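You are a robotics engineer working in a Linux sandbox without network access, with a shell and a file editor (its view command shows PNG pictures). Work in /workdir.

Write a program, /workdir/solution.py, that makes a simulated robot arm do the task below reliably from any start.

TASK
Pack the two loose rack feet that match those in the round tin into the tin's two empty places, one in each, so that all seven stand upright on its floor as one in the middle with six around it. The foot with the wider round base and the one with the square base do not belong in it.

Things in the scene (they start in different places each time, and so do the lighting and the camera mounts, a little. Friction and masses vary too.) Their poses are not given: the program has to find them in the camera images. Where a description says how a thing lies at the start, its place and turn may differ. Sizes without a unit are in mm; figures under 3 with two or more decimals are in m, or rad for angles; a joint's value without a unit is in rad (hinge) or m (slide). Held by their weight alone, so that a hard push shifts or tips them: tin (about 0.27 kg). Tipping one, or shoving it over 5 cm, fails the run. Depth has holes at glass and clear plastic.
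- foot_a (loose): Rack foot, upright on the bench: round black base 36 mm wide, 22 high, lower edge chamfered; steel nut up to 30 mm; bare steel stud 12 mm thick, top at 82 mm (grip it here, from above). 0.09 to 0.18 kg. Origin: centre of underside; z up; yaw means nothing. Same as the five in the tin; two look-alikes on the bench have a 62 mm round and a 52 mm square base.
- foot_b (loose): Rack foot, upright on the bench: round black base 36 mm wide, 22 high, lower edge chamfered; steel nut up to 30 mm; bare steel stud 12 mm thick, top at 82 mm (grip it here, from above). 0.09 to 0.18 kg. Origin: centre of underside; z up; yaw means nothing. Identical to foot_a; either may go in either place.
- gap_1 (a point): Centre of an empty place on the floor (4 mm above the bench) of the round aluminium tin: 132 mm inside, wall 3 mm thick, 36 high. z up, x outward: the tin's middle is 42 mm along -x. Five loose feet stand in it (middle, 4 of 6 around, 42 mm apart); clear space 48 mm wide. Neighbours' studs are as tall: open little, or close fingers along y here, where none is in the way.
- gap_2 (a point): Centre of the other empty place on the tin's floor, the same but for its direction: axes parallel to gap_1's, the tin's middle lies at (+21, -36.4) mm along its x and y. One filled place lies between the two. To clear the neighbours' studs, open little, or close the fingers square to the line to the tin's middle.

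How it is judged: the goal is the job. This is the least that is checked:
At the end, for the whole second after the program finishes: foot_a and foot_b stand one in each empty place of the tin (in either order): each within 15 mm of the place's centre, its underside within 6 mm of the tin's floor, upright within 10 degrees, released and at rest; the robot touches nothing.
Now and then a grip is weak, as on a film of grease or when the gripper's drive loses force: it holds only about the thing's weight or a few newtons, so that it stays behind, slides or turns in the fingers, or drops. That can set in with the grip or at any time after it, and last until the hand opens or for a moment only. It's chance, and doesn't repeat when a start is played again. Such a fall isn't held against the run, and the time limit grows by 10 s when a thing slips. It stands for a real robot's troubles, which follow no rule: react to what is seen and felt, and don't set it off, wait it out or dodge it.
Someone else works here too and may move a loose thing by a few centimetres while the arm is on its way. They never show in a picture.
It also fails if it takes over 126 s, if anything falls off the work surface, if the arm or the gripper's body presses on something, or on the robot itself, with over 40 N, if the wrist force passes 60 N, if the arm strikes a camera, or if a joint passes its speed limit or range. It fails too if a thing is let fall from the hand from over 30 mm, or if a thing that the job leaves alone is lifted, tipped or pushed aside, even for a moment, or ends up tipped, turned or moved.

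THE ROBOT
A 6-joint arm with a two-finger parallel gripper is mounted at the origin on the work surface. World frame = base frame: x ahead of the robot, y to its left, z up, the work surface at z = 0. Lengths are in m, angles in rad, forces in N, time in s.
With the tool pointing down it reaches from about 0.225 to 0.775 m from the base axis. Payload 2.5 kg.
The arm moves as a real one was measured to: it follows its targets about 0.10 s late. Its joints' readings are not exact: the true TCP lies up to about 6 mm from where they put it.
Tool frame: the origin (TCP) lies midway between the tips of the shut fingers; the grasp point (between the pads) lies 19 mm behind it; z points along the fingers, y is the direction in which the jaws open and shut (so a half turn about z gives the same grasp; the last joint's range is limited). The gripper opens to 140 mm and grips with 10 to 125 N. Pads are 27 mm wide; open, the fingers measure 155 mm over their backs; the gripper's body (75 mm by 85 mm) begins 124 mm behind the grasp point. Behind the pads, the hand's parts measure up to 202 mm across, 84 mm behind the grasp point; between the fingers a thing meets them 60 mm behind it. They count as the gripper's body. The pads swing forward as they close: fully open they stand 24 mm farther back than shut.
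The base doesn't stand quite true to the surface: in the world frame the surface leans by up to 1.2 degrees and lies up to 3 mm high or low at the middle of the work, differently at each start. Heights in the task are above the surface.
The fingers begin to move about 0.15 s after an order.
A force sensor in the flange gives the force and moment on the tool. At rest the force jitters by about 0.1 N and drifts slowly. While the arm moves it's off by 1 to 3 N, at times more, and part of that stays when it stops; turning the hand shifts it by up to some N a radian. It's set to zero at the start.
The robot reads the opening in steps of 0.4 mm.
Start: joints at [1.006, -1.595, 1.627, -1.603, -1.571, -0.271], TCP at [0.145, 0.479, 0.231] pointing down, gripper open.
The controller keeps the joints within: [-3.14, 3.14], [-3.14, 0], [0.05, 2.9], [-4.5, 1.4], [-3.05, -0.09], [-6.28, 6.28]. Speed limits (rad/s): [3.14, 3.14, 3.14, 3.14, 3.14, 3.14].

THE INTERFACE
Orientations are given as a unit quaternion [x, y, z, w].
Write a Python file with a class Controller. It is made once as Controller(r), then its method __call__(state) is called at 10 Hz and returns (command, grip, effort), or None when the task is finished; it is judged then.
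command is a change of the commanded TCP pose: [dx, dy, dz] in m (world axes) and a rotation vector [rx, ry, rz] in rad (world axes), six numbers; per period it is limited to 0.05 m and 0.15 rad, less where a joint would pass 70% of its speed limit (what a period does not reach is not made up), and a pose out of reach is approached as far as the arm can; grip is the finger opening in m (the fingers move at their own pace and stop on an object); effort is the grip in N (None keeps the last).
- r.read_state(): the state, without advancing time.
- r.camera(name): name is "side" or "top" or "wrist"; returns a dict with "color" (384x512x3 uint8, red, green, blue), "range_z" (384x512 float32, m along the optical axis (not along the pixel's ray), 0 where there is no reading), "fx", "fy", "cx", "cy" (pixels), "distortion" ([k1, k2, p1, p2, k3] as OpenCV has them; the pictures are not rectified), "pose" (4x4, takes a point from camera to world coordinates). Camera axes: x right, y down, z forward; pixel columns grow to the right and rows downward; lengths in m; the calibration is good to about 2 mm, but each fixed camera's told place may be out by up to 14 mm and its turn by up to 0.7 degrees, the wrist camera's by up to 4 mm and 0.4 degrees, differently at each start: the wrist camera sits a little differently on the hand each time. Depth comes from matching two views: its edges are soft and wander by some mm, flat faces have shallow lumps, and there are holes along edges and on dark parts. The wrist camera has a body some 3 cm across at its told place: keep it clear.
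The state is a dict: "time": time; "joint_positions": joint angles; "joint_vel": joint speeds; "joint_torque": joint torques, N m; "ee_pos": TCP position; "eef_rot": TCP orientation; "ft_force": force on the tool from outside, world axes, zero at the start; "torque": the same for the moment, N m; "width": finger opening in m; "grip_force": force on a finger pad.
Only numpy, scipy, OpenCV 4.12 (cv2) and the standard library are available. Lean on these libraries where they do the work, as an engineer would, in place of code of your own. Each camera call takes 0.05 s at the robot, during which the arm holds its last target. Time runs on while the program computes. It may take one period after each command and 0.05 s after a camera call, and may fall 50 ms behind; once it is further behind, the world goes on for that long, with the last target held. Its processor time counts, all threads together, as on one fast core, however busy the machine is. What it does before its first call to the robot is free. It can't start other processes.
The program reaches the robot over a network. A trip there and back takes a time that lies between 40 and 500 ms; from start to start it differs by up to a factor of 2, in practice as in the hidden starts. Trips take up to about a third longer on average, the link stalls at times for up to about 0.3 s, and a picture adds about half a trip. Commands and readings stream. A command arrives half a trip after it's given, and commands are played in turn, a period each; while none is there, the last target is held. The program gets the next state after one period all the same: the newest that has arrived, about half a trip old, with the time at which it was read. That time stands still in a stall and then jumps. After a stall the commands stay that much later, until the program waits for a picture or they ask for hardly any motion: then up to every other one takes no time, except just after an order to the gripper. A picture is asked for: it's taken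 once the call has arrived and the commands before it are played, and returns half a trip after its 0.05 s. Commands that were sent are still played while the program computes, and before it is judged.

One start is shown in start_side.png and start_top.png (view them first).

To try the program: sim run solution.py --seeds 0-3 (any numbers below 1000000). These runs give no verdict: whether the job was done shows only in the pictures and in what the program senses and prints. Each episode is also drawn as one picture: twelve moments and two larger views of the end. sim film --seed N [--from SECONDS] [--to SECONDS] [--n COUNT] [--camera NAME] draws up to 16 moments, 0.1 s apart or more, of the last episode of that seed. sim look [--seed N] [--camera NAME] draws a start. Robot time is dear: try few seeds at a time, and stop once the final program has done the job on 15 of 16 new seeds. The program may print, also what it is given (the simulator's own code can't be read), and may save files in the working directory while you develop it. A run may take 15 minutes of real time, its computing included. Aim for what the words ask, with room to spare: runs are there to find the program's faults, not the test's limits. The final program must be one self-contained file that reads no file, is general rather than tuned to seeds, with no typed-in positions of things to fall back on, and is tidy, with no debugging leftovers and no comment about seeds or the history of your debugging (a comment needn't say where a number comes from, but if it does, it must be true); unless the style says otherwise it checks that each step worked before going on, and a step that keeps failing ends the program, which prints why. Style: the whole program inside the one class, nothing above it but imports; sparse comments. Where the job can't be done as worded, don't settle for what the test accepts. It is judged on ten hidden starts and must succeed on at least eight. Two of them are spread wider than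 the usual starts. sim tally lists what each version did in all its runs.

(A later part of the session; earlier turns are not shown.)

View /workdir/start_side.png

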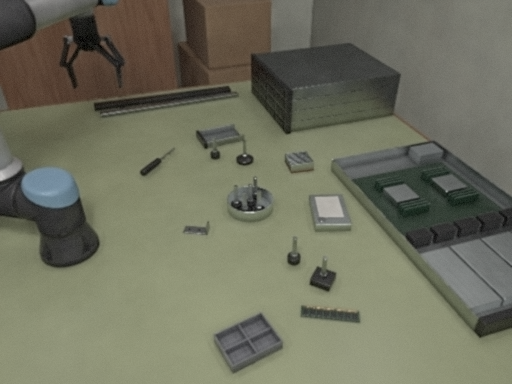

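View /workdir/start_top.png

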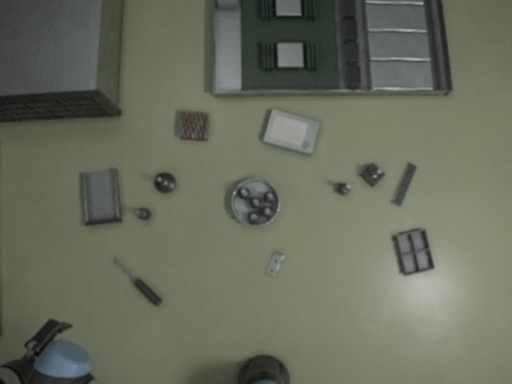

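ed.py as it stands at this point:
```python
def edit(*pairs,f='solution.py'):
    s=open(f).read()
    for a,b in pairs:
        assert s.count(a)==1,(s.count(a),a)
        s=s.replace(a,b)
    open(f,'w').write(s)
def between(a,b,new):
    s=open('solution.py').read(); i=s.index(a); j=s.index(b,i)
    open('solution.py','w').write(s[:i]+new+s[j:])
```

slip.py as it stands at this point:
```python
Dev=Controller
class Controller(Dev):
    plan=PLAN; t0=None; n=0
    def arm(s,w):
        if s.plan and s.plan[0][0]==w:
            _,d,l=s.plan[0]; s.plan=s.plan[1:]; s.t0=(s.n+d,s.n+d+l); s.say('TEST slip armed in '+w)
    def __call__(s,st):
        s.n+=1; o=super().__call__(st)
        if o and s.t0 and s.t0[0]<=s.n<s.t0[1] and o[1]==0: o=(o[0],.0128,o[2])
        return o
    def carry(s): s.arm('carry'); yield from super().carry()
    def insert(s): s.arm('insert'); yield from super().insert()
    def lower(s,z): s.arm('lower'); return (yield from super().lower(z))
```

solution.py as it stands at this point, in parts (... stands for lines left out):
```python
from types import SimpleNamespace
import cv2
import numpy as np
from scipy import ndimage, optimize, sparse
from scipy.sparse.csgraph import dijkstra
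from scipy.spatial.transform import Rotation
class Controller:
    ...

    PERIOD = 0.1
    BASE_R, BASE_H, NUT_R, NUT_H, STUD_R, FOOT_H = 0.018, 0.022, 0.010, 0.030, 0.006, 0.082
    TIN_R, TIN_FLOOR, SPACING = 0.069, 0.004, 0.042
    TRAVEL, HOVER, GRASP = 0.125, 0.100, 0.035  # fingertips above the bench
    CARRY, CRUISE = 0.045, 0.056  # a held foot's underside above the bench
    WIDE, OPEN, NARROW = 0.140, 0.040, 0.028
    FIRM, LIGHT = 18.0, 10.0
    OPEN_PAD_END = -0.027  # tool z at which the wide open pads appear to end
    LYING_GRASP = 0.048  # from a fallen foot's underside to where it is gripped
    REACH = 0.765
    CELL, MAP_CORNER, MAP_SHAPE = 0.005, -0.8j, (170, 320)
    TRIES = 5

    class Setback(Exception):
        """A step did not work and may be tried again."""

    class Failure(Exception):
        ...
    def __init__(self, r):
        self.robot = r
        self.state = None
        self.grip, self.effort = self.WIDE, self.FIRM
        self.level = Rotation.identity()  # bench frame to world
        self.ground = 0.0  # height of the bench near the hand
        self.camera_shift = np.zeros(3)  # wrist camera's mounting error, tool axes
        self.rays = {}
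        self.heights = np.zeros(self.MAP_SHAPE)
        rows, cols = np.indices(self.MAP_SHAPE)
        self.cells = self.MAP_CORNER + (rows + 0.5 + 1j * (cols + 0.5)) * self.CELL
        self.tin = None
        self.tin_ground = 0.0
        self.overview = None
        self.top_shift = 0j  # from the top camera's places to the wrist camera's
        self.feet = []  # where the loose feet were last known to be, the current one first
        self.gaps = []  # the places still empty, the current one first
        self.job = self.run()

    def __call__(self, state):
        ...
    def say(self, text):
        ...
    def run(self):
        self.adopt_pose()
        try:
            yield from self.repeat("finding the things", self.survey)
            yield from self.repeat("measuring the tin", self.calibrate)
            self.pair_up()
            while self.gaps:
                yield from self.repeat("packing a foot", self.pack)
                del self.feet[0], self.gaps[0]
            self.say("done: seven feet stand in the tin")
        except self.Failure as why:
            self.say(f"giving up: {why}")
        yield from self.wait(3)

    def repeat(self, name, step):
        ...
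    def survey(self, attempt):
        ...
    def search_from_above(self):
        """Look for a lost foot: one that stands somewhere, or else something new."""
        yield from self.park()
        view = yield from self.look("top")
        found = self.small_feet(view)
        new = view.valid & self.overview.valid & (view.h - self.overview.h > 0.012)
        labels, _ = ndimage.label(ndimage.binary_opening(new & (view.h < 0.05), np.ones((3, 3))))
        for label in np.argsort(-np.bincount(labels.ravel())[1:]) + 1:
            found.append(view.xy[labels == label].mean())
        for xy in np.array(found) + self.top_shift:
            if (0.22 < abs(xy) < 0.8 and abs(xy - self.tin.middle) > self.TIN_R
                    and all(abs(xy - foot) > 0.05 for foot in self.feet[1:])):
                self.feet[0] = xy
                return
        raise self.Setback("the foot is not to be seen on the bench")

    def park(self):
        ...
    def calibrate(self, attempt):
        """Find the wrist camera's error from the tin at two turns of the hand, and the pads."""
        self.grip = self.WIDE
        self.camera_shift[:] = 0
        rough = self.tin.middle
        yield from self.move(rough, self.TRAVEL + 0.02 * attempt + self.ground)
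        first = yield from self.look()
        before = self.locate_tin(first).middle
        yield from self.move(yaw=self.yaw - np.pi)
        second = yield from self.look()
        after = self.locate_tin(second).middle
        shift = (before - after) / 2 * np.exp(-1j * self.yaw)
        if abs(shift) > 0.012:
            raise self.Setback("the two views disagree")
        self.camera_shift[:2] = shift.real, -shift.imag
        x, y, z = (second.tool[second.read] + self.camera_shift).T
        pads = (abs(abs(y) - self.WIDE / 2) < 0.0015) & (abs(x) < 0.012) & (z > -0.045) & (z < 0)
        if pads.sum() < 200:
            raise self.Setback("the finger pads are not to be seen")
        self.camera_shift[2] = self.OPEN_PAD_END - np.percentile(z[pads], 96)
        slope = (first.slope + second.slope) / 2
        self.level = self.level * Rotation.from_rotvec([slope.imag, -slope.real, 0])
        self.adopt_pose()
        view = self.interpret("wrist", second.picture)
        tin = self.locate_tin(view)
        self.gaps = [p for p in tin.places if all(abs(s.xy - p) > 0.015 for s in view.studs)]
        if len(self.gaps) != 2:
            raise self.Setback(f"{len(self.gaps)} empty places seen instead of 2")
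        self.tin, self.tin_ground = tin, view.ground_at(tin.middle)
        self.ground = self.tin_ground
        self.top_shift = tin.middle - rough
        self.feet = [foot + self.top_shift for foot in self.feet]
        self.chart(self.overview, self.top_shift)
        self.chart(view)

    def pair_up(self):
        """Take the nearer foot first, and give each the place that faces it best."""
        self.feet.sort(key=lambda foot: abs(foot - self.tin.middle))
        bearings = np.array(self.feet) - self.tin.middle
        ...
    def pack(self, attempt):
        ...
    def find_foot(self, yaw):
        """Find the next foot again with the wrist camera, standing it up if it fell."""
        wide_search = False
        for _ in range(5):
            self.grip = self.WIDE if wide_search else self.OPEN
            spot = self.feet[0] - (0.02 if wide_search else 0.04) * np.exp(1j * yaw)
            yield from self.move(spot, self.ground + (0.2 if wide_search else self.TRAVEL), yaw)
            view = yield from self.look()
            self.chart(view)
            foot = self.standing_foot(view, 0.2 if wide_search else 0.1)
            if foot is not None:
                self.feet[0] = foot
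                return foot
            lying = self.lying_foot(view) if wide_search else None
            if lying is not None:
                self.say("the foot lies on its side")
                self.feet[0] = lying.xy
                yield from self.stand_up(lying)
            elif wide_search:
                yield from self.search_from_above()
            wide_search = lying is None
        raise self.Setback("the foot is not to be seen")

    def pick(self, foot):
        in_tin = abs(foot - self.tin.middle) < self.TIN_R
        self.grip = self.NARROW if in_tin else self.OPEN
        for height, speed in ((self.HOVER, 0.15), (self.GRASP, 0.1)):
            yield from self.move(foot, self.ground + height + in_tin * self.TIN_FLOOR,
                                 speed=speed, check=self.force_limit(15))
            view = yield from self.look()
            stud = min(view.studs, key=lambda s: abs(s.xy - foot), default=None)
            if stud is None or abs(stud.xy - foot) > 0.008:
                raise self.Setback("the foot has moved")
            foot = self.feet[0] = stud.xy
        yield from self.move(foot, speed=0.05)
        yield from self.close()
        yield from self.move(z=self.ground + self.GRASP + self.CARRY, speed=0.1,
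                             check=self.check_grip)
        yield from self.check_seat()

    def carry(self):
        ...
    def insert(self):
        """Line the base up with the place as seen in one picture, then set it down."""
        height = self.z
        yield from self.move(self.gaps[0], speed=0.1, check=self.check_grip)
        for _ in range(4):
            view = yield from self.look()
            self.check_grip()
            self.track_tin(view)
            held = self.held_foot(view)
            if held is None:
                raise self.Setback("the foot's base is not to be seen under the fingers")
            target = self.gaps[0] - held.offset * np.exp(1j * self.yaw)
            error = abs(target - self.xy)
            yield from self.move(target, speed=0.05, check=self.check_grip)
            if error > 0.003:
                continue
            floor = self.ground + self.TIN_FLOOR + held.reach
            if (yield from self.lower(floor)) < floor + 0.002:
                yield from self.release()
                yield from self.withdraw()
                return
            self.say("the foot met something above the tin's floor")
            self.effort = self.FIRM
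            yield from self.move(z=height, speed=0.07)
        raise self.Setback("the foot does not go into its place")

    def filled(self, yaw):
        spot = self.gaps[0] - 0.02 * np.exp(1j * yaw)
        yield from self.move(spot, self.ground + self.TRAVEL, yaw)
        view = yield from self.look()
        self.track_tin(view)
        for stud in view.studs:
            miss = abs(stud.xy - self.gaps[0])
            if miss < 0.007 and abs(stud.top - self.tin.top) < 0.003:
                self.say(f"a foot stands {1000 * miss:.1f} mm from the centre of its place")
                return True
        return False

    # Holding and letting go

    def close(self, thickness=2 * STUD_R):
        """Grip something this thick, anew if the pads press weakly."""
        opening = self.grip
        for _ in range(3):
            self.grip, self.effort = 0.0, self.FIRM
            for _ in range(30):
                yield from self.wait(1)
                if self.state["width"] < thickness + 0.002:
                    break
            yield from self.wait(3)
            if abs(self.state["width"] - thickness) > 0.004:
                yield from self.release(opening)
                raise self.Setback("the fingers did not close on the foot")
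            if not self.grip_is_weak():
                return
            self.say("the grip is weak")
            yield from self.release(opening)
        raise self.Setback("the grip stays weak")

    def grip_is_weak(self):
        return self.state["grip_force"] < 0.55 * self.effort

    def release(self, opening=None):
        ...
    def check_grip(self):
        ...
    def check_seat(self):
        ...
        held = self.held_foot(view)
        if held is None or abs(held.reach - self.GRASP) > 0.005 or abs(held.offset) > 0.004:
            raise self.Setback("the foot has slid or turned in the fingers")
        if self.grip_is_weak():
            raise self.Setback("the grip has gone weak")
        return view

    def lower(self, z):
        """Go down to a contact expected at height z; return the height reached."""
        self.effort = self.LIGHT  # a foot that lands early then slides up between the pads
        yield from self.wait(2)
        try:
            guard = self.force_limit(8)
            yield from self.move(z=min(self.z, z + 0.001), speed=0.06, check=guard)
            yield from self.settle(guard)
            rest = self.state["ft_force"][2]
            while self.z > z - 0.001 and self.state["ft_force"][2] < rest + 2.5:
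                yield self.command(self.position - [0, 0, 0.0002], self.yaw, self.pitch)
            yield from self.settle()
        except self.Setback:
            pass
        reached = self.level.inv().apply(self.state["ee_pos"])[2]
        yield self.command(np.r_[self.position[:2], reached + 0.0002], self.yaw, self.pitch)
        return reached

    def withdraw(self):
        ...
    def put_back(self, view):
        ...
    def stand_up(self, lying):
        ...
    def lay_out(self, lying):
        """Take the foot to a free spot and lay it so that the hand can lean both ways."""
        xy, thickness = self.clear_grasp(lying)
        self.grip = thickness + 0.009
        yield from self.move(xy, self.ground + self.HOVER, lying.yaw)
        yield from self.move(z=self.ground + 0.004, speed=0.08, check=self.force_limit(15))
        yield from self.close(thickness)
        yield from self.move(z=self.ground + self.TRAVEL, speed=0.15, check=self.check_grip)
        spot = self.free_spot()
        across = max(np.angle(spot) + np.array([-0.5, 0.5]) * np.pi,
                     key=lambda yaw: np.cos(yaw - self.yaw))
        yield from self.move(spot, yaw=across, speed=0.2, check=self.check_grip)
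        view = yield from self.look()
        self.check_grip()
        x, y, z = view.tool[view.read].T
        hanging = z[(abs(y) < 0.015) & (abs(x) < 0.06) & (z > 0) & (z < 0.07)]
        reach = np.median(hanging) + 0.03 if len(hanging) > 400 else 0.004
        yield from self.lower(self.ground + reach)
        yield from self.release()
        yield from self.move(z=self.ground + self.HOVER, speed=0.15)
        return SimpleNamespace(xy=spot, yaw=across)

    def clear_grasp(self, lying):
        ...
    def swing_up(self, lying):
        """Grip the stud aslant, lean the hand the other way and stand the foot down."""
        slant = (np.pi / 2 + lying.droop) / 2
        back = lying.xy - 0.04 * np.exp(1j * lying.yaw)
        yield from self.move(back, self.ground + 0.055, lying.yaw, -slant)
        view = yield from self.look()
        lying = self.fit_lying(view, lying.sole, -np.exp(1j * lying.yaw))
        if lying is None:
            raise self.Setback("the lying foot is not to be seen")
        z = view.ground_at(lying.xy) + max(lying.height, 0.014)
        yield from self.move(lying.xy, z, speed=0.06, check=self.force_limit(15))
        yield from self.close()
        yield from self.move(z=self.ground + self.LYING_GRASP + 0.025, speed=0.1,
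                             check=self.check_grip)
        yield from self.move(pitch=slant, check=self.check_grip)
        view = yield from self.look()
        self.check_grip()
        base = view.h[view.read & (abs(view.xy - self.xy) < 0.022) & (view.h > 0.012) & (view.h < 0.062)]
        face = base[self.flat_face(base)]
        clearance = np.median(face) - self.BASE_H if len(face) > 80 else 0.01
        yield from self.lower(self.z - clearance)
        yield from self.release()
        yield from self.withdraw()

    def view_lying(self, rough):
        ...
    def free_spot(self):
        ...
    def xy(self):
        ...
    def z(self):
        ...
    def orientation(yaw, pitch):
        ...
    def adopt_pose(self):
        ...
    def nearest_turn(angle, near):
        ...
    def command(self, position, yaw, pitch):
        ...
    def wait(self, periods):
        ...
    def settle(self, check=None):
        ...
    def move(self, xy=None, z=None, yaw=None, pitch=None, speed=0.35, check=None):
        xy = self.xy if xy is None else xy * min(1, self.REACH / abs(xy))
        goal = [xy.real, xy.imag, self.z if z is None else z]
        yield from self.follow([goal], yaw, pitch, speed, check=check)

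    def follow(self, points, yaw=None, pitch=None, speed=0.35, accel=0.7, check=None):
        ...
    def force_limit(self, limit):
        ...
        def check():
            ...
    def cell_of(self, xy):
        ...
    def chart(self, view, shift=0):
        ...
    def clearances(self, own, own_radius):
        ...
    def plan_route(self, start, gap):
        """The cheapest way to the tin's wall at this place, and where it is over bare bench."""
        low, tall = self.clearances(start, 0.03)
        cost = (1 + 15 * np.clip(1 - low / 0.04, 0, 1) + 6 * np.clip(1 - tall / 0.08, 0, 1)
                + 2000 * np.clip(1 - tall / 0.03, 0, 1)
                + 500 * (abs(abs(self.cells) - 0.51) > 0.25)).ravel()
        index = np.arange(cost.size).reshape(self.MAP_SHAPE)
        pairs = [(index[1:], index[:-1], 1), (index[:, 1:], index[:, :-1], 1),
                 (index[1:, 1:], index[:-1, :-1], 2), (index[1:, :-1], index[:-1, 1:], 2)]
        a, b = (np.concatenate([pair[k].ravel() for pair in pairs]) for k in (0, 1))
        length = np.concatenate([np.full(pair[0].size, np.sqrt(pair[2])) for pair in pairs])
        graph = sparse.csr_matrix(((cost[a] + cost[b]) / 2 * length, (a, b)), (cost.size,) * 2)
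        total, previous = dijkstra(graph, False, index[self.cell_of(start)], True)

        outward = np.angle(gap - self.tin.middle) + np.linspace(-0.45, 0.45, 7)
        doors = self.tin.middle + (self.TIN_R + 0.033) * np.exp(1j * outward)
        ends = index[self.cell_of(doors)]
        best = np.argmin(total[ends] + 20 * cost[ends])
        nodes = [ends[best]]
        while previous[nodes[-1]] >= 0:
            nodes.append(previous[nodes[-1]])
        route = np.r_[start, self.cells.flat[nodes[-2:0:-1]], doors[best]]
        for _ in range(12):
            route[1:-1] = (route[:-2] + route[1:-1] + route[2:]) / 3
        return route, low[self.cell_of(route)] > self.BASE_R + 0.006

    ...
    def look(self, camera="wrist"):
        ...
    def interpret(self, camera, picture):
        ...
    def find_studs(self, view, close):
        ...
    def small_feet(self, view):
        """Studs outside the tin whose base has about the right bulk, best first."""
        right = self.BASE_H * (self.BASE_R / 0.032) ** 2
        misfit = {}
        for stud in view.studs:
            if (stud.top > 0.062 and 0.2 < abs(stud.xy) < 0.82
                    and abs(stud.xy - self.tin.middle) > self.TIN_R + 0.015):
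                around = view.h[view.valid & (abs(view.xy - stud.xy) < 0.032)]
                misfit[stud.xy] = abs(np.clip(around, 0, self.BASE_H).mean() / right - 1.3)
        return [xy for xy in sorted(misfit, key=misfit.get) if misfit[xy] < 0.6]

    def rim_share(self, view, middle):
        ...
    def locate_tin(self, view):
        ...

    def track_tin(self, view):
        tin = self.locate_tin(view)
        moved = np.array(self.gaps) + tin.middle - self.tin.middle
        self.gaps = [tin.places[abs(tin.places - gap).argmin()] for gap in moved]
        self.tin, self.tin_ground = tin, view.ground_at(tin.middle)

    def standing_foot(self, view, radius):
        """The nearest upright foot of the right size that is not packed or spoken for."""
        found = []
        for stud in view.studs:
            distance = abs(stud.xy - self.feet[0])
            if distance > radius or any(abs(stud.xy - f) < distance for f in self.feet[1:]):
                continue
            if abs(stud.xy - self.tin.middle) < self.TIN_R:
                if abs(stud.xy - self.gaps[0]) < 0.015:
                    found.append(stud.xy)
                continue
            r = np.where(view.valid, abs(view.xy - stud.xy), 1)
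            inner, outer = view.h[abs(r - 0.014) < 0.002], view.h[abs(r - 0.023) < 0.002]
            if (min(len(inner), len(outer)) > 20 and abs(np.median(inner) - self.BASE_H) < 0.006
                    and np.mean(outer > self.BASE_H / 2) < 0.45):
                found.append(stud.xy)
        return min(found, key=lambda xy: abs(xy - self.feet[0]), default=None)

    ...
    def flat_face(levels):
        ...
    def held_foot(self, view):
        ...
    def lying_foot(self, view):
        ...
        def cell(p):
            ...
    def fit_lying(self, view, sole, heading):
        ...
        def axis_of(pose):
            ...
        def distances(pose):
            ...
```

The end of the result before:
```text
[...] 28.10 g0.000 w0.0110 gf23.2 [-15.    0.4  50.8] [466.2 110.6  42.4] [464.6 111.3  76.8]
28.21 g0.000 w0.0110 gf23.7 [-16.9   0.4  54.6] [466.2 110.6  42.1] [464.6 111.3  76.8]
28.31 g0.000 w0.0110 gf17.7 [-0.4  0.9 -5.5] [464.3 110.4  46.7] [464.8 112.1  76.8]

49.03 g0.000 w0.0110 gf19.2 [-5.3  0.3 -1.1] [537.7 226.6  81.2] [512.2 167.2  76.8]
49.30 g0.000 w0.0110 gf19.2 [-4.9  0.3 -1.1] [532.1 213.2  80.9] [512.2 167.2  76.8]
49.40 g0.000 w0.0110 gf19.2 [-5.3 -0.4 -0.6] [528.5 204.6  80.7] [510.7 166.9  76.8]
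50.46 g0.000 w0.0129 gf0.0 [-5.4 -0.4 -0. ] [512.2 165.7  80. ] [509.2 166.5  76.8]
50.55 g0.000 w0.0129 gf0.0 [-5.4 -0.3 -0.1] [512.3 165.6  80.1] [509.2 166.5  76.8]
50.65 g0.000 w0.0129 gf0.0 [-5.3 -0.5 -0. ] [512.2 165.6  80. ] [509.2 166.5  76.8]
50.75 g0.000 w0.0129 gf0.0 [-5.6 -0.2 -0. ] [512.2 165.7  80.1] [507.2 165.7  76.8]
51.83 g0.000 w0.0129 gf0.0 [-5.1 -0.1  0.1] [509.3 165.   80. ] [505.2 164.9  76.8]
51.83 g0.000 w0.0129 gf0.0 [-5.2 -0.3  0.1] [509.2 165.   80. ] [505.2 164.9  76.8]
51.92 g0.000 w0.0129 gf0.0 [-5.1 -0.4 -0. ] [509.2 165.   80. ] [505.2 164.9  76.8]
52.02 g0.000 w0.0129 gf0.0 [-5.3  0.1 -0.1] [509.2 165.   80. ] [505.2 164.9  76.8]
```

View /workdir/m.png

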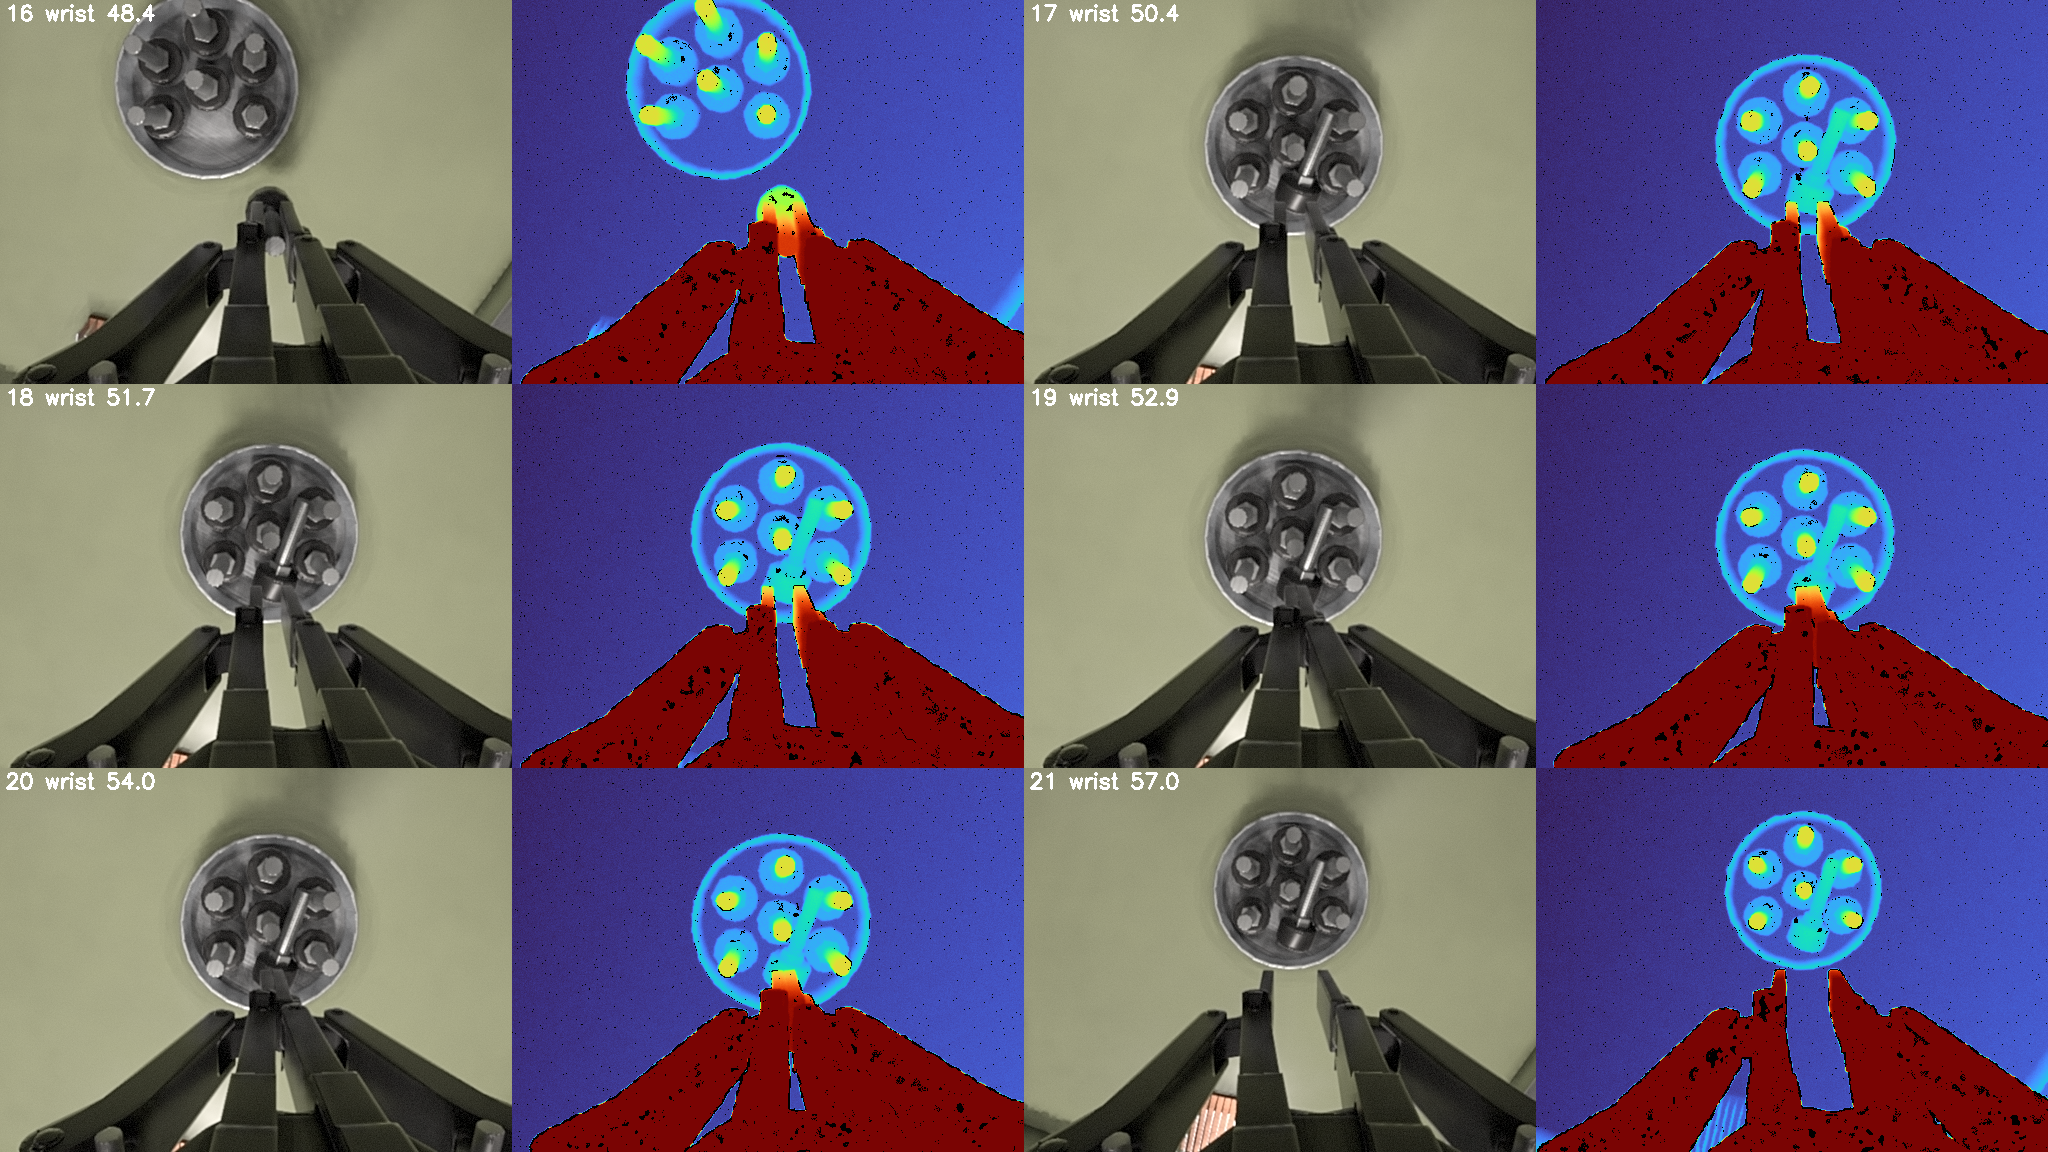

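```bash
cd /workdir; python3 - <<'E'
from ed import *
edit(("    FIRM, LIGHT = 18.0, 10.0\n","    FIRM, LIGHT = 18.0, 10.0  # held lightly, a stud slides up the pads if it lands early\n"),
("self.WIDE, self.FIRM","self.WIDE, self.LIGHT"),
("""        self.effort = self.LIGHT  # a foot that lands early then slides up between the pads
        yield from self.wait(2)
""",""),
("            self.effort = self.FIRM\n",""),
("def close(self, thickness=2 * STUD_R):","def close(self, effort, thickness=2 * STUD_R):"),
("0.0, self.FIRM","0.0, effort"),("0.55 * self.effort","0.65 * self.effort"),
("self.close(thickness)","self.close(self.FIRM, thickness)"),
("""        yield from self.close()
        yield from self.move(z=self.ground + self.LYING""","""        yield from self.close(self.FIRM)
        yield from self.move(z=self.ground + self.LYING"""),
("""        yield from self.close()
""","""        yield from self.close(self.LIGHT)
        self.heights[abs(self.cells - foot) < 0.03] = 0
"""),
("def lower(self, z):","def lower(self, z, xy=None):"),
("self.move(z=min(self.z, z + 0.001), speed=0.06, check=guard)","self.move(xy, min(self.z, z + 0.001), speed=0.07, check=guard)"),
("""            error = abs(target - self.xy)
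            yield from self.move(target, speed=0.05, check=self.check_grip)
            if error > 0.003:
                continue
""","""            if abs(target - self.xy) > 0.0025:
                yield from self.move(target, speed=0.05, check=self.check_grip)
                continue
"""),
("self.lower(floor))","self.lower(floor, target))"),
("REACH = 0.765","REACH = 0.775"),("abs(abs(self.cells) - 0.51) > 0.25)","abs(abs(self.cells) - 0.515) > 0.26)"),
("""        goal = [xy.real, xy.imag, self.z if z is None else z]
        yield from self.follow([goal], yaw, pitch, speed, check=check)
""","""        z = self.z if z is None else z
        points = [[xy.real, xy.imag, z]]
        line = np.linspace(self.xy, xy, 21)
        inmost = line[abs(line).argmin()]
        if abs(inmost) < min(0.3, abs(self.xy), abs(xy)) - 0.01:  # keep off the robot's base
            points.insert(0, [*0.33 * np.array([inmost.real, inmost.imag]) / abs(inmost), max(z, self.z)])
        yield from self.follow(points, yaw, pitch, speed, check=check)
"""),
("""            self.say("done: seven feet stand in the tin")
        except self.Failure as why:""","""            yield from self.repeat("checking the tin", self.inspect)
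            self.say("done: seven feet stand in the tin")
        except (self.Failure, self.Setback) as why:"""),
("""    # Holding and letting go
""","""    def inspect(self, attempt):
        yield from self.move(z=self.ground + self.TRAVEL + 0.015 * attempt)
        view = yield from self.look()
        self.track_tin(view)
        standing = sum(self.miss(view, place) is not None for place in self.tin.places)
        if standing < 6:
            raise self.Setback(f"only {standing} feet are seen to stand around the middle one")

    # Holding and letting go
"""),
("""        for stud in view.studs:
            miss = abs(stud.xy - self.gaps[0])
            if miss < 0.007 and abs(stud.top - self.tin.top) < 0.003:
                self.say(f"a foot stands {1000 * miss:.1f} mm from the centre of its place")
                return True
        return False
""","""        self.chart(view)
        miss = self.miss(view, self.gaps[0])
        if miss is not None:
            self.say(f"a foot stands {1000 * miss:.1f} mm from the centre of its place")
        return miss is not None
"""),
("""    def standing_foot(""","""    def miss(self, view, place):
        \"\"\"How far off centre a foot stands on the floor at this place; None if none does.\"\"\"
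        return min((abs(s.xy - place) for s in view.studs
                    if abs(s.xy - place) < 0.008 and abs(s.top - self.tin.top) < 0.003), default=None)

    def standing_foot("""),
('"the foot is not to be seen on the bench"','"the foot is neither on the bench nor upright in its place"'),
)
edit(("def lower(s,z):","def lower(s,z,xy=None):"),("super().lower(z)","super().lower(z,xy)"),f='devtail.py')
edit(("def lower(s,z):","def lower(s,z,xy=None):"),("super().lower(z)","super().lower(z,xy)"),f='slip.py')
E
awk 'length>100{print FILENAME": "FNR": "length}' solution.py; cat solution.py
```

```text
solution.py: 97: 101
solution.py: 430: 105
solution.py: 505: 106
solution.py: 703: 102
solution.py: 727: 101
solution.py: 746: 105
solution.py: 788: 102
from types import SimpleNamespace

import cv2
import numpy as np
from scipy import ndimage, optimize, sparse
from scipy.sparse.csgraph import dijkstra
from scipy.spatial.transform import Rotation


class Controller:
    """Packs the two matching rack feet into the empty places of the tin.

    Work is done in a frame levelled to the bench. Places on the bench are
    complex numbers x + iy. Steps that take time are generators of commands.
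    """

    PERIOD = 0.1
    BASE_R, BASE_H, NUT_R, NUT_H, STUD_R, FOOT_H = 0.018, 0.022, 0.010, 0.030, 0.006, 0.082
    TIN_R, TIN_FLOOR, SPACING = 0.069, 0.004, 0.042
    TRAVEL, HOVER, GRASP = 0.125, 0.100, 0.035  # fingertips above the bench
    CARRY, CRUISE = 0.045, 0.056  # a held foot's underside above the bench
    WIDE, OPEN, NARROW = 0.140, 0.040, 0.028
    FIRM, LIGHT = 18.0, 10.0  # held lightly, a stud slides up the pads if it lands early
    OPEN_PAD_END = -0.027  # tool z at which the wide open pads appear to end
    LYING_GRASP = 0.048  # from a fallen foot's underside to where it is gripped
    REACH = 0.775
    CELL, MAP_CORNER, MAP_SHAPE = 0.005, -0.8j, (170, 320)
    TRIES = 5

    class Setback(Exception):
        """A step did not work and may be tried again."""

    class Failure(Exception):
        """The job cannot go on."""

    def __init__(self, r):
        self.robot = r
        self.state = None
        self.grip, self.effort = self.WIDE, self.LIGHT
        self.level = Rotation.identity()  # bench frame to world
        self.ground = 0.0  # height of the bench near the hand
        self.camera_shift = np.zeros(3)  # wrist camera's mounting error, tool axes
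        self.rays = {}
        self.heights = np.zeros(self.MAP_SHAPE)
        rows, cols = np.indices(self.MAP_SHAPE)
        self.cells = self.MAP_CORNER + (rows + 0.5 + 1j * (cols + 0.5)) * self.CELL
        self.tin = None
        self.tin_ground = 0.0
        self.overview = None
        self.top_shift = 0j  # from the top camera's places to the wrist camera's
        self.feet = []  # where the loose feet were last known to be, the current one first
        self.gaps = []  # the places still empty, the current one first
        self.job = self.run()

    def __call__(self, state):
        self.state = state
        try:
            return next(self.job), self.grip, self.effort
        except StopIteration:
            return None

    def say(self, text):
        print(f"[{self.state['time']:5.1f} s] {text}")

    # The job

    def run(self):
        self.adopt_pose()
        try:
            yield from self.repeat("finding the things", self.survey)
            yield from self.repeat("measuring the tin", self.calibrate)
            self.pair_up()
            while self.gaps:
                yield from self.repeat("packing a foot", self.pack)
                del self.feet[0], self.gaps[0]
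            yield from self.repeat("checking the tin", self.inspect)
            self.say("done: seven feet stand in the tin")
        except (self.Failure, self.Setback) as why:
            self.say(f"giving up: {why}")
        yield from self.wait(3)

    def repeat(self, name, step):
        for attempt in range(self.TRIES):
            try:
                return (yield from step(attempt))
            except self.Setback as why:
                self.say(f"{name}: {why}")
                reason = str(why)
                yield from self.withdraw()
        raise self.Failure(f"{name} failed {self.TRIES} times, last because {reason}")

    def survey(self, attempt):
        """Find the tin and the two matching feet from above."""
        if attempt:
            yield from self.park()
        view = yield from self.look("top")
        middle = max((s.xy for s in view.studs), key=lambda s: self.rim_share(view, s), default=None)
        if middle is None or self.rim_share(view, middle) < 0.6:
            raise self.Setback("the tin is not in sight")
        self.tin = SimpleNamespace(middle=middle)
        self.feet = self.small_feet(view)[:2]
        if len(self.feet) < 2:
            raise self.Setback("two matching feet are not in sight")
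        self.overview = view

    def search_from_above(self):
        """Look for a lost foot: one that stands somewhere, or else something new."""
        yield from self.park()
        view = yield from self.look("top")
        found = self.small_feet(view)
        new = view.valid & self.overview.valid & (view.h - self.overview.h > 0.012)
        labels, _ = ndimage.label(ndimage.binary_opening(new & (view.h < 0.05), np.ones((3, 3))))
        for label in np.argsort(-np.bincount(labels.ravel())[1:]) + 1:
            found.append(view.xy[labels == label].mean())
        for xy in np.array(found) + self.top_shift:
            if (0.22 < abs(xy) < 0.8 and abs(xy - self.tin.middle) > self.TIN_R
                    and all(abs(xy - foot) > 0.05 for foot in self.feet[1:])):
                self.feet[0] = xy
                return
        raise self.Setback("the foot is neither on the bench nor upright in its place")

    def park(self):
        yield from self.move(0.33 * np.exp(1j * np.copysign(1.4, self.xy.imag)), 0.25)

    def calibrate(self, attempt):
        """Find the wrist camera's error from the tin at two turns of the hand, and the pads."""
        self.grip = self.WIDE
        self.camera_shift[:] = 0
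        rough = self.tin.middle
        yield from self.move(rough, self.TRAVEL + 0.02 * attempt + self.ground)
        first = yield from self.look()
        before = self.locate_tin(first).middle
        yield from self.move(yaw=self.yaw - np.pi)
        second = yield from self.look()
        after = self.locate_tin(second).middle
        shift = (before - after) / 2 * np.exp(-1j * self.yaw)
        if abs(shift) > 0.012:
            raise self.Setback("the two views disagree")
        self.camera_shift[:2] = shift.real, -shift.imag
        x, y, z = (second.tool[second.read] + self.camera_shift).T
        pads = (abs(abs(y) - self.WIDE / 2) < 0.0015) & (abs(x) < 0.012) & (z > -0.045) & (z < 0)
        if pads.sum() < 200:
            raise self.Setback("the finger pads are not to be seen")
        self.camera_shift[2] = self.OPEN_PAD_END - np.percentile(z[pads], 96)
        slope = (first.slope + second.slope) / 2
        self.level = self.level * Rotation.from_rotvec([slope.imag, -slope.real, 0])
        self.adopt_pose()
        view = self.interpret("wrist", second.picture)
        tin = self.locate_tin(view)
        self.gaps = [p for p in tin.places if all(abs(s.xy - p) > 0.015 for s in view.studs)]
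        if len(self.gaps) != 2:
            raise self.Setback(f"{len(self.gaps)} empty places seen instead of 2")
        self.tin, self.tin_ground = tin, view.ground_at(tin.middle)
        self.ground = self.tin_ground
        self.top_shift = tin.middle - rough
        self.feet = [foot + self.top_shift for foot in self.feet]
        self.chart(self.overview, self.top_shift)
        self.chart(view)

    def pair_up(self):
        """Take the nearer foot first, and give each the place that faces it best."""
        self.feet.sort(key=lambda foot: abs(foot - self.tin.middle))
        bearings = np.array(self.feet) - self.tin.middle
        self.gaps = min(self.gaps, self.gaps[::-1], key=lambda gaps: np.sum(
            np.angle((np.array(gaps) - self.tin.middle) / bearings) ** 2))

    def pack(self, attempt):
        # Fingers close square to the line to the tin's middle, camera over the tin.
        yaw = np.angle(self.tin.middle - self.gaps[0])
        if attempt and abs(self.feet[0] - self.gaps[0]) < 0.1 and (yield from self.filled(yaw)):
            return
        foot = yield from self.find_foot(yaw)
        yield from self.pick(foot)
        yield from self.carry()
        yield from self.insert()
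        if not (yield from self.filled(yaw)):
            raise self.Setback("the foot does not stand in its place")

    def find_foot(self, yaw):
        """Find the next foot again with the wrist camera, standing it up if it fell."""
        wide_search = False
        for _ in range(5):
            self.grip = self.WIDE if wide_search else self.OPEN
            spot = self.feet[0] - (0.02 if wide_search else 0.04) * np.exp(1j * yaw)
            yield from self.move(spot, self.ground + (0.2 if wide_search else self.TRAVEL), yaw)
            view = yield from self.look()
            self.chart(view)
            foot = self.standing_foot(view, 0.2 if wide_search else 0.1)
            if foot is not None:
                self.feet[0] = foot
                return foot
            lying = self.lying_foot(view) if wide_search else None
            if lying is not None:
                self.say("the foot lies on its side")
                self.feet[0] = lying.xy
                yield from self.stand_up(lying)
            elif wide_search:
                yield from self.search_from_above()
            wide_search = lying is None
        raise self.Setback("the foot is not to be seen")

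    def pick(self, foot):
        in_tin = abs(foot - self.tin.middle) < self.TIN_R
        self.grip = self.NARROW if in_tin else self.OPEN
        for height, speed in ((self.HOVER, 0.15), (self.GRASP, 0.1)):
            yield from self.move(foot, self.ground + height + in_tin * self.TIN_FLOOR,
                                 speed=speed, check=self.force_limit(15))
            view = yield from self.look()
            stud = min(view.studs, key=lambda s: abs(s.xy - foot), default=None)
            if stud is None or abs(stud.xy - foot) > 0.008:
                raise self.Setback("the foot has moved")
            foot = self.feet[0] = stud.xy
        yield from self.move(foot, speed=0.05)
        yield from self.close(self.LIGHT)
        self.heights[abs(self.cells - foot) < 0.03] = 0
        yield from self.move(z=self.ground + self.GRASP + self.CARRY, speed=0.1,
                             check=self.check_grip)
        yield from self.check_seat()

    def carry(self):
        """Take the foot low over free bench to just outside the tin's wall."""
        if abs(self.xy - self.tin.middle) < self.TIN_R:
            return
        route, bare = self.plan_route(self.xy, self.gaps[0])
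        # At either end a slipping foot lands with its stud still between the pads, so they
        # cannot shut above it; on the way it falls free rather than being dragged over.
        along = np.r_[0, np.cumsum(abs(np.diff(route)))]
        rise = np.clip(np.minimum(along - 0.01, along[-1] - along - 0.03) / 0.04, 0, 1)
        z = np.linspace(self.z, self.tin_ground + self.GRASP + self.CARRY, len(route))
        path = np.c_[route.real, route.imag, z + rise * (self.CRUISE - self.CARRY)]
        yield from self.follow(path, speed=0.18, accel=0.4, check=self.check_grip)
        try:
            self.track_tin((yield from self.check_seat()))
        except self.Setback:
            if self.state["width"] > 0.006:
                last_bare = np.flatnonzero(bare).max(initial=0)
                yield from self.follow(path[last_bare:][::-1], speed=0.1, check=self.check_grip)
            raise

    def insert(self):
        """Line the base up with the place as seen in one picture, then set it down."""
        height = self.z
        yield from self.move(self.gaps[0], speed=0.1, check=self.check_grip)
        for _ in range(4):
            view = yield from self.look()
            self.check_grip()
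            self.track_tin(view)
            held = self.held_foot(view)
            if held is None:
                raise self.Setback("the foot's base is not to be seen under the fingers")
            target = self.gaps[0] - held.offset * np.exp(1j * self.yaw)
            if abs(target - self.xy) > 0.0025:
                yield from self.move(target, speed=0.05, check=self.check_grip)
                continue
            floor = self.ground + self.TIN_FLOOR + held.reach
            if (yield from self.lower(floor, target)) < floor + 0.002:
                yield from self.release()
                yield from self.withdraw()
                return
            self.say("the foot met something above the tin's floor")
            yield from self.move(z=height, speed=0.07)
        raise self.Setback("the foot does not go into its place")

    def filled(self, yaw):
        spot = self.gaps[0] - 0.02 * np.exp(1j * yaw)
        yield from self.move(spot, self.ground + self.TRAVEL, yaw)
        view = yield from self.look()
        self.track_tin(view)
        self.chart(view)
        miss = self.miss(view, self.gaps[0])
        if miss is not None:
            self.say(f"a foot stands {1000 * miss:.1f} mm from the centre of its place")
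        return miss is not None

    def inspect(self, attempt):
        yield from self.move(z=self.ground + self.TRAVEL + 0.015 * attempt)
        view = yield from self.look()
        self.track_tin(view)
        standing = sum(self.miss(view, place) is not None for place in self.tin.places)
        if standing < 6:
            raise self.Setback(f"only {standing} feet are seen to stand around the middle one")

    # Holding and letting go

    def close(self, effort, thickness=2 * STUD_R):
        """Grip something this thick, anew if the pads press weakly."""
        opening = self.grip
        for _ in range(3):
            self.grip, self.effort = 0.0, effort
            for _ in range(30):
                yield from self.wait(1)
                if self.state["width"] < thickness + 0.002:
                    break
            yield from self.wait(3)
            if abs(self.state["width"] - thickness) > 0.004:
                yield from self.release(opening)
                raise self.Setback("the fingers did not close on the foot")
            if not self.grip_is_weak():
                return
            self.say("the grip is weak")
            yield from self.release(opening)
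        raise self.Setback("the grip stays weak")

    def grip_is_weak(self):
        return self.state["grip_force"] < 0.65 * self.effort

    def release(self, opening=None):
        if self.grip == 0:
            self.grip = opening or max(self.NARROW, self.state["width"] + 0.012)
            for _ in range(30):
                yield from self.wait(1)
                if self.state["width"] > self.grip - 0.003:
                    return
            raise self.Failure("the gripper does not open")

    def check_grip(self):
        """Track the foot while it is felt between the pads."""
        if self.state["width"] < 0.006:
            raise self.Setback("the foot slipped out of the fingers")
        x, y, _ = self.level.inv().apply(self.state["ee_pos"])
        self.feet[0] = complex(x, y)

    def check_seat(self):
        view = yield from self.look()
        self.check_grip()
        held = self.held_foot(view)
        if held is None or abs(held.reach - self.GRASP) > 0.005 or abs(held.offset) > 0.004:
< truncated lines 335-528 >
...il(t / self.PERIOD))) for t in (cruise, ramp)))
        for share in np.cumsum(pace) / pace.sum():
            if check:
                check()
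            position = np.array([np.interp(share * along[-1], along, c) for c in points.T])
            yield self.command(position, *(start + share * turn))

    def force_limit(self, limit):
        rest = self.state["ft_force"].copy()

        def check():
            if np.linalg.norm(self.state["ft_force"] - rest) > limit:
                self.position[2] = self.level.inv().apply(self.state["ee_pos"])[2]
                raise self.Setback("the hand met something")
        return check

    # Route planning

    def cell_of(self, xy):
        index = (xy - self.MAP_CORNER) / self.CELL
        return tuple(np.clip(np.floor(part).astype(int), 0, size - 1)
                     for part, size in zip((np.real(index), np.imag(index)), self.MAP_SHAPE))

    def chart(self, view, shift=0):
        """Enter what a view shows into the height map."""
        keep = view.valid & (view.h < 0.19)
        seen = np.full(self.MAP_SHAPE, -1.0)
        np.maximum.at(seen, self.cell_of(view.xy[keep] + shift), view.h[keep])
        self.heights = np.where(seen > -1, seen, self.heights)

    def clearances(self, own, own_radius):
        """Each cell's distance to anything, and to anything a carried foot would hit."""
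        to_tin = abs(self.cells - self.tin.middle) - self.TIN_R
        heights = np.where((abs(self.cells - own) < own_radius) | (to_tin < 0.012), 0, self.heights)
        low = ndimage.binary_opening(heights > 0.009, np.ones((2, 2)))
        tall = heights > self.CARRY - 0.006
        return [np.minimum(ndimage.distance_transform_edt(~mask) * self.CELL, to_tin)
                for mask in (low, tall)]

    def plan_route(self, start, gap):
        """The cheapest way to the tin's wall at this place, and where it is over bare bench."""
        low, tall = self.clearances(start, 0.03)
        cost = (1 + 15 * np.clip(1 - low / 0.04, 0, 1) + 6 * np.clip(1 - tall / 0.08, 0, 1)
                + 2000 * np.clip(1 - tall / 0.03, 0, 1)
                + 500 * (abs(abs(self.cells) - 0.515) > 0.26)).ravel()
        index = np.arange(cost.size).reshape(self.MAP_SHAPE)
        pairs = [(index[1:], index[:-1], 1), (index[:, 1:], index[:, :-1], 1),
                 (index[1:, 1:], index[:-1, :-1], 2), (index[1:, :-1], index[:-1, 1:], 2)]
        a, b = (np.concatenate([pair[k].ravel() for pair in pairs]) for k in (0, 1))
        length = np.concatenate([np.full(pair[0].size, np.sqrt(pair[2])) for pair in pairs])
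        graph = sparse.csr_matrix(((cost[a] + cost[b]) / 2 * length, (a, b)), (cost.size,) * 2)
        total, previous = dijkstra(graph, False, index[self.cell_of(start)], True)

        outward = np.angle(gap - self.tin.middle) + np.linspace(-0.45, 0.45, 7)
        doors = self.tin.middle + (self.TIN_R + 0.033) * np.exp(1j * outward)
        ends = index[self.cell_of(doors)]
        best = np.argmin(total[ends] + 20 * cost[ends])
        nodes = [ends[best]]
        while previous[nodes[-1]] >= 0:
            nodes.append(previous[nodes[-1]])
        route = np.r_[start, self.cells.flat[nodes[-2:0:-1]], doors[best]]
        for _ in range(12):
            route[1:-1] = (route[:-2] + route[1:-1] + route[2:]) / 3
        return route, low[self.cell_of(route)] > self.BASE_R + 0.006

    # Seeing

    def look(self, camera="wrist"):
        yield from self.wait(2)
        picture = self.robot.camera(camera)
        self.state = self.robot.read_state()
        if np.linalg.norm(self.state["ee_pos"] - self.sent[0]) > 0.003:
            yield from self.wait(8)
            self.adopt_pose()
        view = self.interpret(camera, picture)
        self.ground = view.ground_at(self.xy if camera == "wrist" else 0.5)
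        return view

    def interpret(self, camera, picture):
        """Turn a depth picture into places, heights above the bench and studs."""
        depth = picture["range_z"]
        if camera not in self.rays:
            matrix = np.array([[picture["fx"], 0, picture["cx"]],
                               [0, picture["fy"], picture["cy"]], [0, 0, 1]])
            pixels = np.indices(depth.shape)[::-1].reshape(2, -1).T.astype(float)
            rays = cv2.undistortPoints(pixels[:, None].copy(), matrix, picture["distortion"])
            self.rays[camera] = np.c_[rays[:, 0], np.ones(len(rays))].reshape(*depth.shape, 3)
        to_bench = self.level.inv().as_matrix()
        pose = to_bench @ picture["pose"][:3]
        points = (self.rays[camera] * depth[..., None]) @ pose[:, :3].T + pose[:, 3]
        view = SimpleNamespace(picture=picture, valid=depth > 0, read=depth > 0)
        if camera == "wrist":
            axes = to_bench @ Rotation.from_quat(self.state["eef_rot"]).as_matrix()
            points += axes @ self.camera_shift
            view.tool = (points - to_bench @ self.state["ee_pos"]) @ axes
            x, y, z = np.moveaxis(view.tool, -1, 0)
            beside = abs(y) - self.state["width"] / 2
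            hand = (z < -0.06) | ((z < 0.004) & (abs(x) < 0.02) & (abs(beside - 0.008) < 0.012))
            view.valid &= cv2.dilate((hand & view.read).astype(np.uint8), np.ones((7, 7))) == 0

        sample = points[::5, ::5][view.valid[::5, ::5]]
        sample = sample[(abs(sample[:, 2]) < 0.05) & (np.hypot(*sample[:, :2].T) < 0.85)]
        if len(sample) < 200:
            raise self.Setback("the bench is not in sight")
        basis = np.c_[sample[:, :2], np.ones(len(sample))]
        plane = np.array([0, 0, np.percentile(sample[:, 2], 35)])
        for band in (0.015, 0.008, 0.005, 0.003, 0.003):
            near = abs(basis @ plane - sample[:, 2]) < band
            plane = np.linalg.lstsq(basis[near], sample[near, 2], rcond=None)[0]
        view.slope = complex(*plane[:2])
        view.ground_at = lambda xy: (np.conj(view.slope) * xy).real + plane[2]
        view.xy = points[..., 0] + 1j * points[..., 1]
        view.h = points[..., 2] - view.ground_at(view.xy)
        if camera == "top":  # the arm's blurred outline looks like small things
            arm = (view.valid & (view.h > 0.19)).astype(np.uint8)
            view.valid &= cv2.dilate(arm, np.ones((11, 11))) == 0
        view.studs = self.find_studs(view, camera == "wrist")
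        return view

    def find_studs(self, view, close):
        band = view.valid & (view.h > (0.066 if close else 0.05)) & (view.h < 0.11)
        labels, _ = ndimage.label(band, np.ones((3, 3)))
        studs = []
        for label, box in enumerate(ndimage.find_objects(labels), 1):
            blob = labels[box] == label
            h, xy = view.h[box][blob], view.xy[box][blob]
            top = np.percentile(h, 85)
            cap = xy[h > top - 0.004]
            if top > 0.098 or abs(xy - cap.mean()).max() > 0.025:
                continue
            if close:
                area = len(cap) * (np.median(view.picture["range_z"][box][blob])
                                   / view.picture["fx"]) ** 2
                if top < 0.075 or area < 0.4 * np.pi * self.STUD_R ** 2:
                    continue
            elif len(h) < 3:
                continue
            studs.append(SimpleNamespace(xy=cap.mean(), top=top))
        return studs

    def small_feet(self, view):
        """Studs outside the tin whose base has about the right bulk, best first."""
        right = self.BASE_H * (self.BASE_R / 0.032) ** 2
        misfit = {}
        for stud in view.studs:
            if (stud.top > 0.062 and 0.2 < abs(stud.xy) < 0.82
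                    and abs(stud.xy - self.tin.middle) > self.TIN_R + 0.015):
                around = view.h[view.valid & (abs(view.xy - stud.xy) < 0.032)]
                misfit[stud.xy] = abs(np.clip(around, 0, self.BASE_H).mean() / right - 1.3)
        return [xy for xy in sorted(misfit, key=misfit.get) if misfit[xy] < 0.6]

    def rim_share(self, view, middle):
        """How much of a tin's rim around this middle is to be seen."""
        around = view.xy[view.valid & (view.h > 0.013) & (view.h < 0.042)] - middle
        rim = around[abs(abs(around) - self.TIN_R + 0.0015) < 0.006]
        return np.mean(np.histogram(np.angle(rim), 36, (-np.pi, np.pi))[0] > 0)

    def locate_tin(self, view):
        """Fit the six places around the middle foot to the studs in the tin."""
        near = [s for s in view.studs if abs(s.xy - self.tin.middle) < 0.09]
        centre = max(near, key=lambda s: self.rim_share(view, s.xy), default=None)
        if centre is None or self.rim_share(view, centre.xy) < 0.4:
            raise self.Setback("the tin is not to be seen")
        studs = np.array([s.xy for s in near])
        ring = studs[abs(abs(studs - centre.xy) - self.SPACING) < 0.007]
        if len(ring) < 2:
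            raise self.Setback("too few studs are to be seen in the tin")
        phase = np.angle(((ring - centre.xy) ** 6).sum()) / 6
        spokes = self.SPACING * np.exp(1j * (phase + np.arange(6) * np.pi / 3))
        nearest = abs(ring[:, None] - centre.xy - spokes).argmin(axis=1)
        middle = np.r_[centre.xy, ring - spokes[nearest]].mean()
        return SimpleNamespace(middle=middle, places=middle + spokes, top=centre.top)

    def track_tin(self, view):
        tin = self.locate_tin(view)
        moved = np.array(self.gaps) + tin.middle - self.tin.middle
        self.gaps = [tin.places[abs(tin.places - gap).argmin()] for gap in moved]
        self.tin, self.tin_ground = tin, view.ground_at(tin.middle)

    def miss(self, view, place):
        """How far off centre a foot stands on the floor at this place; None if none does."""
        return min((abs(s.xy - place) for s in view.studs
                    if abs(s.xy - place) < 0.008 and abs(s.top - self.tin.top) < 0.003), default=None)

    def standing_foot(self, view, radius):
        """The nearest upright foot of the right size that is not packed or spoken for."""
        found = []
        for stud in view.studs:
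            distance = abs(stud.xy - self.feet[0])
            if distance > radius or any(abs(stud.xy - f) < distance for f in self.feet[1:]):
                continue
            if abs(stud.xy - self.tin.middle) < self.TIN_R:
                if abs(stud.xy - self.gaps[0]) < 0.015:
                    found.append(stud.xy)
                continue
            r = np.where(view.valid, abs(view.xy - stud.xy), 1)
            inner, outer = view.h[abs(r - 0.014) < 0.002], view.h[abs(r - 0.023) < 0.002]
            if (min(len(inner), len(outer)) > 20 and abs(np.median(inner) - self.BASE_H) < 0.006
                    and np.mean(outer > self.BASE_H / 2) < 0.45):
                found.append(stud.xy)
        return min(found, key=lambda xy: abs(xy - self.feet[0]), default=None)

    @staticmethod
    def flat_face(levels):
        """Which of the points lie at the most common level."""
        counts, edges = np.histogram(levels, 100, (0, 0.1))
        return abs(levels - edges[np.convolve(counts, np.ones(3), "same").argmax()] - 0.0005) < 0.003

    def held_foot(self, view):
        """The held base's offset along tool x and its underside's reach past the tips."""
        x, y, z = view.tool[view.read & (view.h > 0.012)].T
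        front = (abs(y) < 0.012) & (x > -0.005) & (x < 0.0235) & (z > 0.006) & (z < 0.06)
        if self.state["width"] < 0.006 or front.sum() < 60:
            return None
        x, z = x[front], z[front]
        face = self.flat_face(z)
        if face.sum() < 50:
            return None
        edge = np.percentile(x[face], 98) + 0.001  # depth rounds the edge off
        return SimpleNamespace(offset=edge - self.BASE_R, reach=np.median(z[face]) + self.BASE_H)

    def lying_foot(self, view):
        """Search the view for the outline of a foot on its side."""
        near = view.valid & (abs(view.xy - self.feet[0]) < 0.22)
        xy, h = view.xy[near], view.h[near]
        ridge = xy[(abs(h - 2 * self.BASE_R) < 0.006) & (abs(xy - self.tin.middle) > self.TIN_R + 0.005)]
        if len(ridge) < 10:
            return None
        step, corner = 0.0025, self.feet[0] - (0.32 + 0.32j)
        grid = np.full((256, 256), np.nan)

        def cell(p):
            return (((p - corner).real / step).astype(int), ((p - corner).imag / step).astype(int))

        np.fmax.at(grid, cell(xy), h)
        # Heights along and beside the foot, measured from the middle of its base.
        shape = np.array([(0, 35), (-6, 35), (6, 34), (10j, 32), (-10j, 32), (30, 22), (40, 21),
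                          (50, 20), (62, 18), (-24, 0), (26j, 0), (-26j, 0), (84, 0),
                          (40 + 15j, 0), (40 - 15j, 0), (60 + 15j, 0), (60 - 15j, 0)]) / 1000
        starts = np.unique(np.round(ridge / step)) * step
        starts = starts[::1 + len(starts) // 1500]
        headings = np.exp(1j * np.linspace(0, 2 * np.pi, 48, endpoint=False))
        seen = grid[cell(starts[:, None, None] + headings[:, None] * shape[:, 0])]
        misfit = np.nan_to_num(np.minimum(abs(seen - shape[:, 1].real), 0.015), nan=0.007).mean(-1)
        i, k = np.unravel_index(misfit.argmin(), misfit.shape)
        if misfit[i, k] > 0.0045:
            return None

        return self.fit_lying(view, starts[i] - headings[k] * self.BASE_H / 2, headings[k])

    def fit_lying(self, view, sole, heading):
        """Fit the foot's shape from a first guess; return the point to grip on its stud."""
        local = (view.xy - sole) / heading
        own = (view.valid & (view.h > 0.008) & (view.h < 0.045)
               & (abs(local.imag) < 0.023) & (abs(local.real - 0.04) < 0.048))
        if own.sum() < 150:
            return None
        points = np.c_[view.xy[own].real, view.xy[own].imag, view.h[own]]
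        points = points[::1 + len(points) // 600]

        def axis_of(pose):
            return np.array([np.cos(pose[3]) * np.cos(pose[4]),
                             np.sin(pose[3]) * np.cos(pose[4]), -np.sin(pose[4])])

        def distances(pose):
            s = (points - pose[:3]) @ axis_of(pose)
            r = np.linalg.norm(np.cross(points - pose[:3], axis_of(pose)), axis=1)
            parts = ((self.BASE_R, self.BASE_H), (self.NUT_R, self.NUT_H), (self.STUD_R, self.FOOT_H))
            return np.min([np.maximum(r - radius, abs(s - top / 2) - top / 2)
                           for radius, top in parts], axis=0)

        guess = [sole.real, sole.imag, 0.021, np.angle(heading), 0.18]
        fit = optimize.least_squares(distances, guess, loss="cauchy", f_scale=0.001,
                                     x_scale=[1, 1, 1, 20, 20], max_nfev=40)
        x, y, height = fit.x[:3] + self.LYING_GRASP * axis_of(fit.x)
        if np.mean(abs(fit.fun) < 0.0025) < 0.6 or not 0.008 < height < 0.024:
            return None
        return SimpleNamespace(xy=complex(x, y), height=height, sole=complex(*fit.x[:2]),
                               yaw=fit.x[3] + np.pi, droop=fit.x[4], view=view)
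```

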